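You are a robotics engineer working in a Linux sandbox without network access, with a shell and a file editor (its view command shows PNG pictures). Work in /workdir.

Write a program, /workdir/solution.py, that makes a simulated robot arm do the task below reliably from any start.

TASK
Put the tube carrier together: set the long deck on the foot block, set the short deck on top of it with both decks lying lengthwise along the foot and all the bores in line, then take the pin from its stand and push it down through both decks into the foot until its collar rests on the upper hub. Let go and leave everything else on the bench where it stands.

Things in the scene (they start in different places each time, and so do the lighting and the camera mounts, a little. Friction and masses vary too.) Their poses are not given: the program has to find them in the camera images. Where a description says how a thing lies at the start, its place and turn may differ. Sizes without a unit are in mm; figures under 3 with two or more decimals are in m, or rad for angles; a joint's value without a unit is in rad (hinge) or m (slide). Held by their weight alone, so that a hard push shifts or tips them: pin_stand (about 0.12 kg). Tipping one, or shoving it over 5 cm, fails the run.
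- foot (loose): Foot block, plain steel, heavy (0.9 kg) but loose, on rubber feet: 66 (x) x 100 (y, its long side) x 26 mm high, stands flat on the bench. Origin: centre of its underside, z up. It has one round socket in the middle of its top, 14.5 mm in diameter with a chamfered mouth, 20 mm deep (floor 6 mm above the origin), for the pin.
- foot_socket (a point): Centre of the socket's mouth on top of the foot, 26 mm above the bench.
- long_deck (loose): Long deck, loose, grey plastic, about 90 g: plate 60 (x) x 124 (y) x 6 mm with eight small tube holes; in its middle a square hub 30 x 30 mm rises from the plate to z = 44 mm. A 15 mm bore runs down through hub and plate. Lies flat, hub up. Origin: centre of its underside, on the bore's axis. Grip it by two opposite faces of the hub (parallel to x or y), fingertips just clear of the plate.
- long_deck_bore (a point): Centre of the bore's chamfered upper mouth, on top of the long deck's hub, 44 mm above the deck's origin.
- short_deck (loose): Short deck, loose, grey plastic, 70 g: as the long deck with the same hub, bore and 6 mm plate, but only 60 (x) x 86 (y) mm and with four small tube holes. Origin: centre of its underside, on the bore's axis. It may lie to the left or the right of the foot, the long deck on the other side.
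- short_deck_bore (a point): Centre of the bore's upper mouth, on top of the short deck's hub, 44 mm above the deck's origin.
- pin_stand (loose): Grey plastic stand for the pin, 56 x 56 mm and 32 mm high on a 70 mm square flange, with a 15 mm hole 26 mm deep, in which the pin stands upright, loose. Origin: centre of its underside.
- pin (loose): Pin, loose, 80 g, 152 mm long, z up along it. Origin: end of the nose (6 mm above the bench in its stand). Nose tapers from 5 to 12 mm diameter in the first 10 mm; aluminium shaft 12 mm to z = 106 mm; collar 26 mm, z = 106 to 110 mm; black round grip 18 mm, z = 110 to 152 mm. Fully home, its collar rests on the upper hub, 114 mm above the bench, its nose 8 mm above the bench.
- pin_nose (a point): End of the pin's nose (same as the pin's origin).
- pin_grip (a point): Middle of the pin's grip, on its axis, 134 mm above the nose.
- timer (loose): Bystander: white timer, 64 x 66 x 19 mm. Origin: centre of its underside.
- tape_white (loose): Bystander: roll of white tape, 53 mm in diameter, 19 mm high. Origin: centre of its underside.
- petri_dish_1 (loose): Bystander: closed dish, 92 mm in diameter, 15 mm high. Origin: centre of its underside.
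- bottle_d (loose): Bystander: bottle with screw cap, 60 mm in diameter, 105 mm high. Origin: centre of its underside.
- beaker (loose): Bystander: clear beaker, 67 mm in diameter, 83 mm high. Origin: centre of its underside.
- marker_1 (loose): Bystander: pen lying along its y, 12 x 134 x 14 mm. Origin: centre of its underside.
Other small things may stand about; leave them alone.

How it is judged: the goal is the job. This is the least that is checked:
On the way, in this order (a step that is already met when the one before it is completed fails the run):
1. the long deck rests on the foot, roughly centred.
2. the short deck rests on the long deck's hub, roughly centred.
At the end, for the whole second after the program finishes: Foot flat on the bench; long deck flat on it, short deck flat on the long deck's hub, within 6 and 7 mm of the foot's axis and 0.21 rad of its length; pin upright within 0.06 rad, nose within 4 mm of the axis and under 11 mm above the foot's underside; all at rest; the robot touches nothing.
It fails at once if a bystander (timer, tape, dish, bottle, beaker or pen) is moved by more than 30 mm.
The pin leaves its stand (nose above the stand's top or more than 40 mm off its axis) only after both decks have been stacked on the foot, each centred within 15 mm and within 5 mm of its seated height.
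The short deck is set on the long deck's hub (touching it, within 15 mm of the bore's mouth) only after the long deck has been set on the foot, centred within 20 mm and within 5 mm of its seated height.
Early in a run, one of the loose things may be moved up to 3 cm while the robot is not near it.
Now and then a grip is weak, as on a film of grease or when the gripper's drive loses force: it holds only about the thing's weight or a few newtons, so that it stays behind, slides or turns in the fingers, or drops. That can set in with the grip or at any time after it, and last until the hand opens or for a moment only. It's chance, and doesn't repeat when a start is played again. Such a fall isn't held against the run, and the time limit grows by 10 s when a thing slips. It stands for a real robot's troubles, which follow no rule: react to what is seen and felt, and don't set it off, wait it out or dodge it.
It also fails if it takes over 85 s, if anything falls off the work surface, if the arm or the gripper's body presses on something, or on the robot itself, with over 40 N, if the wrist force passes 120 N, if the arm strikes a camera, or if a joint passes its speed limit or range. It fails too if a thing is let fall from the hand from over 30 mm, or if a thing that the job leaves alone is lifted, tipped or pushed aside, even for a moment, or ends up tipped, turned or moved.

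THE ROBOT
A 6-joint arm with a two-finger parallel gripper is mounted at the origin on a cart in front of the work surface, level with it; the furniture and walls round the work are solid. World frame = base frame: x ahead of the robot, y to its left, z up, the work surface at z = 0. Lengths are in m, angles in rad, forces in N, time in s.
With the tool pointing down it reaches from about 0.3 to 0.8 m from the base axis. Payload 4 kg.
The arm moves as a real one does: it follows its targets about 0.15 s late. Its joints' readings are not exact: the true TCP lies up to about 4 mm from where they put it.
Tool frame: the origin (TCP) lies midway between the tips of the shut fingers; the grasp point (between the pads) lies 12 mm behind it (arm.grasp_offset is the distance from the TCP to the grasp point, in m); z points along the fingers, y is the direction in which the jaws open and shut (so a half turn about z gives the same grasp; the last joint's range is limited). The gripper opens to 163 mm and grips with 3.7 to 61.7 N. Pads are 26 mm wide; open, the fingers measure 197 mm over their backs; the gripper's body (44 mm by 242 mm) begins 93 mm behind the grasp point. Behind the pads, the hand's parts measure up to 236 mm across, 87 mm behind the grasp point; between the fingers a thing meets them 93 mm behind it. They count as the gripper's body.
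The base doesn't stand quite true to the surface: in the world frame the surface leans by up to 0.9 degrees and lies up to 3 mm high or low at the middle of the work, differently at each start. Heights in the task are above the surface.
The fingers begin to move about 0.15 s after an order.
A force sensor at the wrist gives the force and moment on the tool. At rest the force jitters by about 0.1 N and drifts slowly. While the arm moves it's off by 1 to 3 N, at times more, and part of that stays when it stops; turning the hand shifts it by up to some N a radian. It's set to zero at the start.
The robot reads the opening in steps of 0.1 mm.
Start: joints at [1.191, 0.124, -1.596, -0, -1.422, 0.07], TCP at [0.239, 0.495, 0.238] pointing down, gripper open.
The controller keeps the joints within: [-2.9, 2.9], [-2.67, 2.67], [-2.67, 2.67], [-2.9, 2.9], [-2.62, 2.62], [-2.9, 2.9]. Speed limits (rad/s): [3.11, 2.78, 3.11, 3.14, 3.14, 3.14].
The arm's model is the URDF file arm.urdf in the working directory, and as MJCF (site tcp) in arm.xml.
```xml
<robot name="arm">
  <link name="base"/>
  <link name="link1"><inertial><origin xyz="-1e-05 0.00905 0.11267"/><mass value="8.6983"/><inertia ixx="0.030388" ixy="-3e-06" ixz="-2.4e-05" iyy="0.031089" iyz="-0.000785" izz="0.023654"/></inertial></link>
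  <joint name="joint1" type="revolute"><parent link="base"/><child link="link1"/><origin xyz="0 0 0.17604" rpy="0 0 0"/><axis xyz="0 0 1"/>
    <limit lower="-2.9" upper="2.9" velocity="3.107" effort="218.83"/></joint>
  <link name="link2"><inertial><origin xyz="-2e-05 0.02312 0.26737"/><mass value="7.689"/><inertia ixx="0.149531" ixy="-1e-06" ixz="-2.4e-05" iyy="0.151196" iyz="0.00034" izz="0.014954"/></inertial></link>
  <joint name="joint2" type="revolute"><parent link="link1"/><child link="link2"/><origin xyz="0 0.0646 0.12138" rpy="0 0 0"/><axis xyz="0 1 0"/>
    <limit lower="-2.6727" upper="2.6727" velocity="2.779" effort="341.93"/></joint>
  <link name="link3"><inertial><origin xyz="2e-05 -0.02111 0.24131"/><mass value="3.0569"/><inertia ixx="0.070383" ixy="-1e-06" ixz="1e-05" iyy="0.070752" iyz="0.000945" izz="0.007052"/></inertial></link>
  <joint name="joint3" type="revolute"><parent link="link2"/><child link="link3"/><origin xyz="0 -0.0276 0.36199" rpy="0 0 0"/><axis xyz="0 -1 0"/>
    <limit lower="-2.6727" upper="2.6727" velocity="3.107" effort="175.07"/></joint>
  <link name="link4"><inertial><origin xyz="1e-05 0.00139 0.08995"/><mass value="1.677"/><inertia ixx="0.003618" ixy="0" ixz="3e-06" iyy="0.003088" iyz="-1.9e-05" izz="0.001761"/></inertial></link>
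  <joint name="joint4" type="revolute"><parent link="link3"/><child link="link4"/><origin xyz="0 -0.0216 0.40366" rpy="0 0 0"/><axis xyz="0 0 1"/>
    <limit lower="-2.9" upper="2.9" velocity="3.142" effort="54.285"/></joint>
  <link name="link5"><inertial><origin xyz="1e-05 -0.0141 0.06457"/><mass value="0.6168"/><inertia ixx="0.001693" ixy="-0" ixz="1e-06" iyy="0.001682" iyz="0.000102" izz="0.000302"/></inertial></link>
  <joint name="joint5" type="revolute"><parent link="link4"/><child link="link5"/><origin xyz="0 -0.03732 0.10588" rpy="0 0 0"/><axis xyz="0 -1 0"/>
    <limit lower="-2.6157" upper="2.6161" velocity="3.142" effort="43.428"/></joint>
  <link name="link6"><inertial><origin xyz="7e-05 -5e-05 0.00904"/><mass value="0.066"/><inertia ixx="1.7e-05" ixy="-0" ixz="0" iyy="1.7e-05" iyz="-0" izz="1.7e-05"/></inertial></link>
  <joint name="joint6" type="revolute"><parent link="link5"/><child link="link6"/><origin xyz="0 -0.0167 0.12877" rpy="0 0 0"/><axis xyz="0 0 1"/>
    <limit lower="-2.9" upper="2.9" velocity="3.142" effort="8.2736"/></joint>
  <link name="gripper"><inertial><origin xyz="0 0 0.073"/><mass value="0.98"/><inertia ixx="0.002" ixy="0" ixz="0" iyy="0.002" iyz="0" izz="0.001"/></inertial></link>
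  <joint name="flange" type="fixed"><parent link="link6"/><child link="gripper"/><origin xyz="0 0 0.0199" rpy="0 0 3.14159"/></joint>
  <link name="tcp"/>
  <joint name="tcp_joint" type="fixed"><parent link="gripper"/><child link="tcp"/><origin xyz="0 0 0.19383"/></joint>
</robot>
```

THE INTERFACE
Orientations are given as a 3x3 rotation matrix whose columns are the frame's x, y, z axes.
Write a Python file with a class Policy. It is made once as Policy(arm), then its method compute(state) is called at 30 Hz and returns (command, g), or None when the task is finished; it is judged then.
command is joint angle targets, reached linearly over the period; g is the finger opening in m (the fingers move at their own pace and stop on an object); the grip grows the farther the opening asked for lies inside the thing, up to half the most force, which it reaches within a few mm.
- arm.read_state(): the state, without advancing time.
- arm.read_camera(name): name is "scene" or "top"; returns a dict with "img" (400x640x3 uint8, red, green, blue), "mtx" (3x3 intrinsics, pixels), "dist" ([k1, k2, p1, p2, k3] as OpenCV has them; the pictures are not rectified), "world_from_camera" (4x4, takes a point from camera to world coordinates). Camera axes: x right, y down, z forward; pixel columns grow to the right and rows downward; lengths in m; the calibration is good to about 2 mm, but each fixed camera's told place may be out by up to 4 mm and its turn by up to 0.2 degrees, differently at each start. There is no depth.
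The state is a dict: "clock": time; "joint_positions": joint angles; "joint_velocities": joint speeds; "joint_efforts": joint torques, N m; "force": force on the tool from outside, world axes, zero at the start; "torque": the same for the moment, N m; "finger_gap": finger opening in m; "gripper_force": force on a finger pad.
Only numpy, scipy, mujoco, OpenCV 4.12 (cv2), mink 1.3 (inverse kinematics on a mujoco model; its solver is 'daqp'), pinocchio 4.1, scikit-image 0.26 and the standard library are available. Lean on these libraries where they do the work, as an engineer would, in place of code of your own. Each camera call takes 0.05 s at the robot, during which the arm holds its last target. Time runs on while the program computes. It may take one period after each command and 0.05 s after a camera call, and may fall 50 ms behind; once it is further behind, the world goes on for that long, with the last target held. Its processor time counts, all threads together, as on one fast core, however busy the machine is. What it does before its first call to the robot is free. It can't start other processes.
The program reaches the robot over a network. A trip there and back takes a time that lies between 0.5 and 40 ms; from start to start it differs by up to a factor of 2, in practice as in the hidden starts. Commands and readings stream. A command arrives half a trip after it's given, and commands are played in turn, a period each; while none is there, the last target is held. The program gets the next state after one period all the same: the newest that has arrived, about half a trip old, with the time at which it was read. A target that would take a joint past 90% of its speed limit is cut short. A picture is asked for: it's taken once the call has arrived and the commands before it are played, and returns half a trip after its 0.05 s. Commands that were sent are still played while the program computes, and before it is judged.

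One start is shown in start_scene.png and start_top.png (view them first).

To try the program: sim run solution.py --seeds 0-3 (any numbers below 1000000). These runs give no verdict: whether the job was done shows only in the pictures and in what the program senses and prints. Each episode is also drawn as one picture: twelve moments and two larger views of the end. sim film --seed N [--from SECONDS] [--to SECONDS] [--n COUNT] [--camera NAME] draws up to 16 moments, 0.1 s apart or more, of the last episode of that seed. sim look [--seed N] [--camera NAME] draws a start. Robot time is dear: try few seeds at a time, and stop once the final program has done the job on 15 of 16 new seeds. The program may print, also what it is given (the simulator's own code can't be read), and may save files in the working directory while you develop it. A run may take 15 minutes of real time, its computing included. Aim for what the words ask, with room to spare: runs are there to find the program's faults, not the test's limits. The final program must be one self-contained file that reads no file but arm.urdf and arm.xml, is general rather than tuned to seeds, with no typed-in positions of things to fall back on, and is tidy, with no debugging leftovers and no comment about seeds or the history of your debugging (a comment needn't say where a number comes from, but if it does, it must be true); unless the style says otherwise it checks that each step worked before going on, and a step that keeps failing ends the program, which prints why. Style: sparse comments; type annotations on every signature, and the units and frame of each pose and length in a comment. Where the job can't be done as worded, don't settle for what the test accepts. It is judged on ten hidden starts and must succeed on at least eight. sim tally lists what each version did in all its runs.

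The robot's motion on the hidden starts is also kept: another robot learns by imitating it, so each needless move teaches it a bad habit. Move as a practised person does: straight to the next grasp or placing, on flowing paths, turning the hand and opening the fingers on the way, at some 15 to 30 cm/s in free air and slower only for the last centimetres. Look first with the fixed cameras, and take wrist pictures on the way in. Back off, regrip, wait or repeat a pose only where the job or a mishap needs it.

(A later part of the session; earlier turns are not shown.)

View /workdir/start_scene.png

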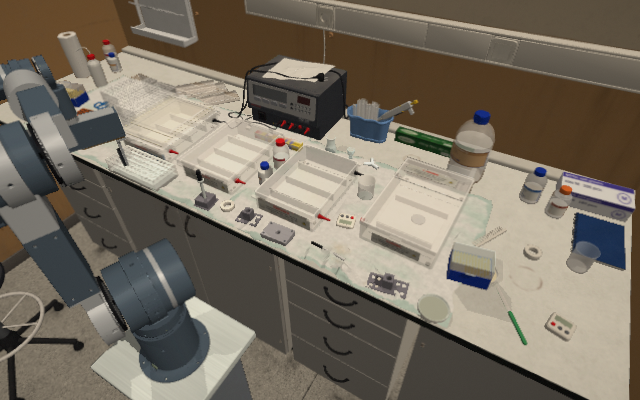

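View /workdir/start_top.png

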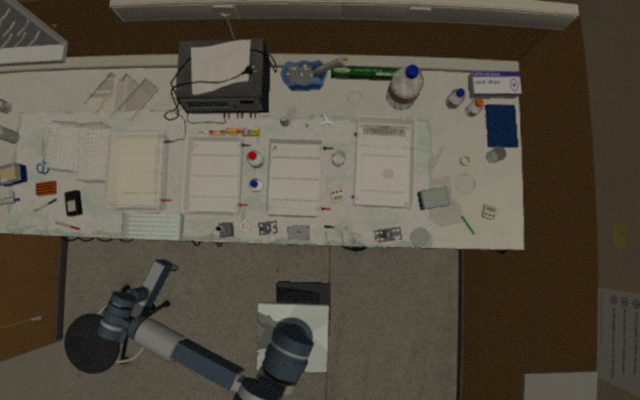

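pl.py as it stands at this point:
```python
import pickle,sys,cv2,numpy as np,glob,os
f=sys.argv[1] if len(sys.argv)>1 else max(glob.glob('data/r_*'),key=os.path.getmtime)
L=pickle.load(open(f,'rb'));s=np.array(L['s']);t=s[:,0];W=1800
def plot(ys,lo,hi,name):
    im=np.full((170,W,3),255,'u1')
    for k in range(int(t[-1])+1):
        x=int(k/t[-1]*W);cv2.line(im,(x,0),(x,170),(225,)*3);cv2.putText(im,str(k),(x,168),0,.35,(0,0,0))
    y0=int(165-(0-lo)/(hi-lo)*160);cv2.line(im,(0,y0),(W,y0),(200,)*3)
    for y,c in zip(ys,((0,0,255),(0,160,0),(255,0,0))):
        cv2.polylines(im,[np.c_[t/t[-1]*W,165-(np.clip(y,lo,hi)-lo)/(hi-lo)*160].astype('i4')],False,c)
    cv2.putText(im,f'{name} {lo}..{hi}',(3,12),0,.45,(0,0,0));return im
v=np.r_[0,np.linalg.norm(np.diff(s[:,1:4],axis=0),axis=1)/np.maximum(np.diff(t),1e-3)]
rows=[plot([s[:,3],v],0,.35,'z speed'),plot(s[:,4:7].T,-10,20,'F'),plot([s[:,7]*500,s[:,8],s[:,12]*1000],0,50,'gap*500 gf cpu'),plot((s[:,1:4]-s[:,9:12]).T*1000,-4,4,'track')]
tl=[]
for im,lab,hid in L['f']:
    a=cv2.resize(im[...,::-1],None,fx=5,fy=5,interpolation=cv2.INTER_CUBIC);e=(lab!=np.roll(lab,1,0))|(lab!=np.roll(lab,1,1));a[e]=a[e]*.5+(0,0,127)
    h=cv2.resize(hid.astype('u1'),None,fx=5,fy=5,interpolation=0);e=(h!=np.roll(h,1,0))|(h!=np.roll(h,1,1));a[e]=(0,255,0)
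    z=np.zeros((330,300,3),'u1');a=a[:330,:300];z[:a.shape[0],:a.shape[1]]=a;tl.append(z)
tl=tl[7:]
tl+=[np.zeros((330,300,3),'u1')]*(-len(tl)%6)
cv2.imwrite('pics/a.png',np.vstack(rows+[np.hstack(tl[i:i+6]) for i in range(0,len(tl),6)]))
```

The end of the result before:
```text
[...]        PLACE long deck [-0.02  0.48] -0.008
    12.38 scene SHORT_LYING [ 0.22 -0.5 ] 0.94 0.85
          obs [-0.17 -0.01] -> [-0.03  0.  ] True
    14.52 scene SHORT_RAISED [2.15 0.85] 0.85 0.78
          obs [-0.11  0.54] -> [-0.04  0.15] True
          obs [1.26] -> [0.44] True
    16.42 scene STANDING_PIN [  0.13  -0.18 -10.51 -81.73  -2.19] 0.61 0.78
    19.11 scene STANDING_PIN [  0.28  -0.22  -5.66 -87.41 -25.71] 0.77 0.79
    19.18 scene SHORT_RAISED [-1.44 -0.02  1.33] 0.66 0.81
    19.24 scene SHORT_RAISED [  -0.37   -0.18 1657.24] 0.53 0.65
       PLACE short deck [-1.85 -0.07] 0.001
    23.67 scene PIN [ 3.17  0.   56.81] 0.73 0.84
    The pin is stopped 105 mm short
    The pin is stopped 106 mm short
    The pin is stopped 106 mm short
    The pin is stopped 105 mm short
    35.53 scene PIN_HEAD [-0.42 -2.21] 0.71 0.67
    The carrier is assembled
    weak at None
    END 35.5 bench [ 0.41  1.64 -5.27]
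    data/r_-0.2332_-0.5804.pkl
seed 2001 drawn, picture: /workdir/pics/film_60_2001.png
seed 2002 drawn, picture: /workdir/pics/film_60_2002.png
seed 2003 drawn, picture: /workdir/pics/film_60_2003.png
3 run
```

```bash
cd /workdir && cat pl.py; for k in 2312_-0.5901 2283_-0.5915 2332_-0.5804; do python pl.py data/r_-0.$k.pkl; cp pics/a.png pics/a_${k:0:4}.png; done; python - <<'E'
import pickle,numpy as np
np.set_printoptions(suppress=True,precision=4,linewidth=150)
s=np.array(pickle.load(open('data/r_-0.2312_-0.5901.pkl','rb'))['s'])
print(s[(s[:,0]>6.3)&(s[:,0]<8.4)][::2,:9]);print(s[(s[:,0]>10.1)&(s[:,0]<11.4)][::2,:9])
s=np.array(pickle.load(open('data/r_-0.2332_-0.5804.pkl','rb'))['s'])
print(s[(s[:,0]>24.3)&(s[:,0]<33)][::4,:9])
E
```

View /workdir/pics/a_2283.png

View /workdir/pics/a_2332.png

```text
import pickle,sys,cv2,numpy as np,glob,os
f=sys.argv[1] if len(sys.argv)>1 else max(glob.glob('data/r_*'),key=os.path.getmtime)
L=pickle.load(open(f,'rb'));s=np.array(L['s']);t=s[:,0];W=1800
def plot(ys,lo,hi,name):
    im=np.full((170,W,3),255,'u1')
    for k in range(int(t[-1])+1):
        x=int(k/t[-1]*W);cv2.line(im,(x,0),(x,170),(225,)*3);cv2.putText(im,str(k),(x,168),0,.35,(0,0,0))
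    y0=int(165-(0-lo)/(hi-lo)*160);cv2.line(im,(0,y0),(W,y0),(200,)*3)
    for y,c in zip(ys,((0,0,255),(0,160,0),(255,0,0))):
        cv2.polylines(im,[np.c_[t/t[-1]*W,165-(np.clip(y,lo,hi)-lo)/(hi-lo)*160].astype('i4')],False,c)
    cv2.putText(im,f'{name} {lo}..{hi}',(3,12),0,.45,(0,0,0));return im
v=np.r_[0,np.linalg.norm(np.diff(s[:,1:4],axis=0),axis=1)/np.maximum(np.diff(t),1e-3)]
rows=[plot([s[:,3],v],0,.35,'z speed'),plot(s[:,4:7].T,-10,20,'F'),plot([s[:,7]*500,s[:,8],s[:,12]*1000],0,50,'gap*500 gf cpu'),plot((s[:,1:4]-s[:,9:12]).T*1000,-4,4,'track')]
tl=[]
for im,lab,hid in L['f']:
    a=cv2.resize(im[...,::-1],None,fx=5,fy=5,interpolation=cv2.INTER_CUBIC);e=(lab!=np.roll(lab,1,0))|(lab!=np.roll(lab,1,1));a[e]=a[e]*.5+(0,0,127)
    h=cv2.resize(hid.astype('u1'),None,fx=5,fy=5,interpolation=0);e=(h!=np.roll(h,1,0))|(h!=np.roll(h,1,1));a[e]=(0,255,0)
    z=np.zeros((330,300,3),'u1');a=a[:330,:300];z[:a.shape[0],:a.shape[1]]=a;tl.append(z)
tl=tl[7:]
tl+=[np.zeros((330,300,3),'u1')]*(-len(tl)%6)
cv2.imwrite('pics/a.png',np.vstack(rows+[np.hstack(tl[i:i+6]) for i in range(0,len(tl),6)]))
[[  6.3333   0.5096   0.1117   0.0585   0.7875  -0.2207   0.1426   0.064    0.    ]
 [  6.4      0.511    0.1119   0.0575   0.4187  -0.4633   0.5756   0.064    0.    ]
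 [  6.4667   0.5128   0.1117   0.055    0.8932  -0.3861   0.9248   0.064    0.    ]
 [  6.5333   0.5151   0.1112   0.0511   1.3083   0.5347   0.3366   0.064    0.    ]
 [  6.6      0.5175   0.1104   0.0462   1.0067  -0.339    0.4428   0.064    0.    ]
 [  6.6667   0.52     0.1097   0.0411   1.0858   0.6688   1.0719   0.064    0.    ]
 [  6.7333   0.5226   0.1091   0.0364   1.5774   0.1101   0.0134   0.064    0.    ]
 [  6.8      0.5251   0.1085   0.0321   1.6737  -0.5876   0.5792   0.064    0.    ]
 [  6.8667   0.5273   0.1081   0.0283   1.4735  -1.1861   0.2338   0.064    0.    ]
 [  6.9333   0.5291   0.1077   0.0254   1.3473  -0.4444   0.3974   0.064    0.    ]
 [  7.       0.5303   0.1075   0.0235   0.7416   0.1281   0.2295   0.064    0.    ]
 [  7.0667   0.5313   0.1076   0.0229   0.9829  -0.1531  -0.039    0.064    0.    ]
 [  7.1333   0.5319   0.1078   0.023    1.3105  -0.1427   0.3227   0.0638   0.    ]
 [  7.2      0.5322   0.108    0.0233   1.1546  -0.0347   0.3817   0.0561   0.    ]
 [  7.2667   0.5323   0.1081   0.0233   1.245    0.0109   0.1809   0.0442   0.    ]
 [  7.3333   0.5316   0.1042   0.0231   5.4465 -30.8396   1.8045   0.0317  14.2887]
 [  7.4583   0.5317   0.1032   0.0231 -14.7502 -17.8857  18.7339   0.0299  30.8504]
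 [  7.525    0.5317   0.1033   0.0231 -14.3243 -17.9074  18.3428   0.0299  30.8503]
 [  7.5917   0.5317   0.1032   0.0231 -12.4878 -17.8213  15.5652   0.0299  30.8509]
 [  7.6583   0.5315   0.1033   0.0233  25.0986 -16.9195 -34.2368   0.0299  30.8602]
 [  7.725    0.5301   0.1035   0.0243  25.1585 -12.2126 -35.7732   0.0299  30.8588]
 [  7.7917   0.5267   0.104    0.0276  22.5562  -7.6245 -34.9665   0.0299  30.849 ]
 [  7.8583   0.5215   0.1047   0.0341  22.3862  -6.2924 -37.517    0.0295  30.8243]
 [  7.925    0.516    0.106    0.0441   2.6775  -0.1087   1.9827   0.0238   0.    ]
 [  7.9917   0.5116   0.109    0.0574   0.904   -0.5919  -0.1469   0.0194   0.    ]
 [  8.0583   0.5063   0.1113   0.0706   1.3457   0.4328   1.6254   0.0183   0.    ]
 [  8.125    0.4999   0.1127   0.0822   1.7538   0.2449   1.0367   0.0214   0.    ]
 [  8.1917   0.493    0.1137   0.0925   1.2679   0.3047  -0.276    0.0319   0.    ]
 [  8.2583   0.4866   0.1145   0.1021   0.8974   0.2741  -0.1123   0.0442   0.    ]
 [  8.325    0.481    0.1151   0.1107   0.6058  -0.4574  -0.164    0.0501   0.    ]
 [  8.3917   0.4766   0.1157   0.118    0.9283  -0.3272   0.5104   0.0516   0.    ]]
[[ 10.1167   0.515    0.1105   0.0505   0.8389  -0.1438  -0.757    0.052    0.    ]
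 [ 10.1833   0.518    0.11     0.0461   1.0441   0.0902   0.5719   0.052    0.    ]
 [ 10.25     0.5209   0.1095   0.0417   0.7613   0.3149   0.4925   0.052    0.    ]
 [ 10.3167   0.5237   0.1091   0.0373   0.9669  -0.0998   0.23     0.052    0.    ]
 [ 10.3833   0.5264   0.1086   0.0331   0.7949  -0.262    0.1487   0.052    0.    ]
 [ 10.45     0.5286   0.1081   0.0293   0.8146  -0.5646   0.5254   0.052    0.    ]
 [ 10.5167   0.5304   0.1077   0.0261   0.9121  -0.0882   0.5612   0.052    0.    ]
 [ 10.5833   0.5317   0.1074   0.0241   0.95    -0.4542   0.62     0.052    0.    ]
 [ 10.65     0.5326   0.1075   0.0231   1.2827  -0.1351   0.4777   0.052    0.    ]
 [ 10.7167   0.5332   0.1076   0.0231   1.0204  -0.4095   0.3173   0.052    0.0052]
 [ 10.7833   0.5335   0.1079   0.0234   0.6854   0.6476   0.5266   0.0488   0.3194]
 [ 10.85     0.5334   0.1074   0.0233  -2.527  -28.962   12.0441   0.0385  21.5885]
 [ 10.9167   0.5329   0.1029   0.0231 -12.398   -9.6578   9.0433   0.03    32.8613]
 [ 10.9833   0.5329   0.103    0.0231 -15.1929 -18.4436  14.8786   0.03    33.1934]
 [ 11.05     0.5331   0.104    0.0232  -8.9435  -7.487    0.9159   0.0331   5.0312]
 [ 11.1167   0.533    0.1049   0.0237  -6.3684  -4.7421  -2.3656   0.0435   3.4321]
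 [ 11.1833   0.5328   0.1066   0.0267   1.8488   0.9245   0.2084   0.05     0.0001]
 [ 11.25     0.5307   0.1068   0.0318   1.6171   0.2671   0.1463   0.0515   0.    ]
 [ 11.3167   0.5269   0.1068   0.0384   1.6568  -0.3207   0.4447   0.0519   0.    ]
 [ 11.3833   0.5223   0.1069   0.0461   0.9815  -0.1496  -0.3833   0.052    0.    ]]
[[24.3333  0.4723 -0.0947  0.2394  0.6957  0.2078 -0.7064  0.0173 30.8259]
 [24.4667  0.4722 -0.0948  0.2352  0.2432 -0.2109 -0.6302  0.0173 30.8258]
 [24.6     0.473  -0.0949  0.2317  1.0994  0.9145 -0.196   0.0173 30.8265]
 [24.7333  0.4723 -0.0947  0.2309  0.2619  0.0659 -0.5878  0.0173 30.8274]
 [24.8667  0.4715 -0.0946  0.2322  0.3111  0.4367 -1.139   0.0173 30.8267]
 [25.      0.4735 -0.0949  0.2365  0.7472  0.5514 -1.1534  0.0173 30.8268]
 [25.1333  0.4766 -0.0953  0.2389  0.5794  0.6394 -1.0035  0.0173 30.8268]
 [25.2667  0.4784 -0.0955  0.2381  0.6442  0.2927 -1.371   0.0173 30.8267]
 [25.4     0.4785 -0.0955  0.2377  0.4757  0.3195 -0.7843  0.0173 30.8268]
 [25.5333  0.4785 -0.0956  0.2377  0.2977  0.0953 -0.8168  0.0173 30.8269]
 [25.6667  0.4786 -0.0955  0.2378  0.3926  0.092  -0.9782  0.0173 30.8268]
 [25.8     0.4787 -0.095   0.2377  0.0642  0.5248 -1.0766  0.0173 30.827 ]
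 [25.9333  0.4801 -0.095   0.2373  0.2459  0.4587 -0.5331  0.0173 30.8268]
 [26.0667  0.4795 -0.0948  0.2341 -0.0536 -0.33    5.4673  0.0173 30.8282]
 [26.2     0.4802 -0.0949  0.2335  0.4156  0.7039 13.9301  0.0173 30.8254]
 [26.3333  0.4802 -0.0949  0.2336  0.5485  0.6539 11.1797  0.0173 30.8255]
 [26.4667  0.4791 -0.0945  0.234   0.4841 -0.5751  4.2609  0.0173 30.8463]
 [26.6     0.4775 -0.0928  0.2353  0.1195 -0.0567 -1.168   0.0173 30.8284]
 [26.7333  0.4773 -0.0903  0.2387  0.1674  0.7837 -1.0475  0.0173 30.8292]
 [26.8667  0.4771 -0.0891  0.2405  0.5774  0.3122 -0.9977  0.0173 30.8295]
 [27.      0.4762 -0.0889  0.2397  0.3083  0.5718 -1.2289  0.0173 30.8292]
 [27.1333  0.4759 -0.0889  0.2393  0.1825  0.3476 -1.271   0.0173 30.8292]
 [27.2667  0.4756 -0.0888  0.2389  0.3261  0.6175 -1.1862  0.0173 30.8291]
 [27.4     0.4748 -0.0887  0.2376  0.3672  0.2543 -1.1912  0.0173 30.8289]
 [27.5333  0.4752 -0.0888  0.2359  0.4942  0.1829 -0.8688  0.0173 30.8292]
 [27.6667  0.4757 -0.0888  0.2339 -0.0427  0.8188 11.548   0.0173 30.8224]
 [27.8     0.4765 -0.0889  0.2336 -0.6205  0.6349 15.0887  0.0173 30.8291]
 [27.9333  0.4764 -0.089   0.2336 -0.3291  0.3064 15.0179  0.0173 30.8293]
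 [28.0667  0.4752 -0.0888  0.2338  0.4543  0.0863  6.1946  0.0173 30.8337]
 [28.2     0.4734 -0.0885  0.2358  0.5128  0.4728 -1.6483  0.0173 30.8293]
 [28.3333  0.4717 -0.0883  0.2388  0.2594  0.4429 -0.6771  0.0173 30.8291]
 [28.4667  0.4698 -0.0881  0.2391  0.5382  0.2605 -1.3016  0.0173 30.8292]
 [28.6     0.4695 -0.0881  0.239   0.3617  0.0762 -0.8033  0.0173 30.8291]
 [28.7333  0.4695 -0.0881  0.239   0.5881  0.3341 -0.9572  0.0173 30.829 ]
 [28.8667  0.469  -0.0883  0.2385  0.8447  0.3761 -1.0604  0.0173 30.8292]
 [29.      0.4684 -0.0888  0.2369  0.5584  0.3149 -1.1016  0.0173 30.829 ]
 [29.1333  0.4688 -0.0889  0.2351  0.5387  0.1134 -0.3298  0.0173 30.8294]
 [29.2667  0.4695 -0.0893  0.2334 -0.7978  0.7677 13.4261  0.0173 30.8246]
 [29.4     0.4698 -0.0893  0.2331 -0.7072  0.9635 11.7616  0.0173 30.8343]
 [29.5333  0.4695 -0.0893  0.2331 -0.3965  0.2765 11.9574  0.0173 30.8309]
 [29.6667  0.4682 -0.0897  0.2335  0.4643  1.2093  3.8869  0.0173 30.8263]
 [29.8     0.4664 -0.0918  0.2345  0.3556  0.2635 -0.5615  0.0173 30.8262]
 [29.9333  0.4656 -0.0942  0.2366  0.3941  0.261  -1.1826  0.0173 30.8263]
 [30.0667  0.4656 -0.0951  0.2379  0.5269  0.4102 -1.3492  0.0173 30.8257]
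 [30.2     0.4657 -0.0951  0.2383  0.648   0.3714 -1.3323  0.0173 30.8258]
 [30.3333  0.4657 -0.0951  0.2383  0.6596  0.4902 -1.2655  0.0173 30.826 ]
 [30.4667  0.4657 -0.0951  0.2383  0.5673  0.315  -1.3312  0.0173 30.8257]
 [30.6     0.4669 -0.0953  0.2382  0.5479  0.3029 -0.3723  0.0173 30.8256]
 [30.7333  0.4667 -0.0952  0.2358  0.7131  0.29   -1.2677  0.0173 30.8262]
 [30.8667  0.4662 -0.0949  0.2324  0.7494  0.115  -0.9144  0.0173 30.8257]
 [31.      0.4661 -0.0949  0.228   0.1149  0.0252 -0.795   0.0173 30.8257]
 [31.1333  0.4659 -0.0948  0.2229  0.6427  0.0493 -0.4846  0.0173 30.826 ]
 [31.2667  0.4658 -0.0948  0.2182  0.5131  0.2081 -1.0398  0.0173 30.8261]
 [31.4     0.4659 -0.0948  0.2135  0.5807  0.4385 -0.8199  0.0173 30.8262]
 [31.5333  0.4659 -0.0948  0.2089  0.9916  0.3297 -0.606   0.0173 30.8258]
 [31.6667  0.4659 -0.0948  0.2042  0.5373 -0.0395 -1.1297  0.0173 30.826 ]
 [31.8     0.4659 -0.0948  0.1995  0.5269 -0.0498 -1.0888  0.0173 30.8267]
 [31.9333  0.4659 -0.0948  0.1949  0.7629  0.0935 -0.5115  0.0173 30.8266]
 [32.0667  0.4659 -0.0948  0.1902  0.8548  0.3525 -0.5099  0.0173 30.8266]
 [32.2     0.4659 -0.0948  0.1855  0.923  -0.3135 -0.8518  0.0173 30.8268]
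 [32.3333  0.4659 -0.0948  0.1809  0.5608  0.0006 -0.7074  0.0173 30.8268]
 [32.4667  0.4659 -0.0948  0.1762  0.2835 -0.3787 -0.8262  0.0173 30.827 ]
 [32.6     0.466  -0.0948  0.1716  0.7139 -0.0874 -0.6027  0.0173 30.8276]
 [32.7333  0.466  -0.0948  0.1669  0.9436  0.4101 -0.2353  0.0173 30.8282]
 [32.8667  0.466  -0.0948  0.1622  1.4775 -0.013  -0.5268  0.0173 30.8291]]
```

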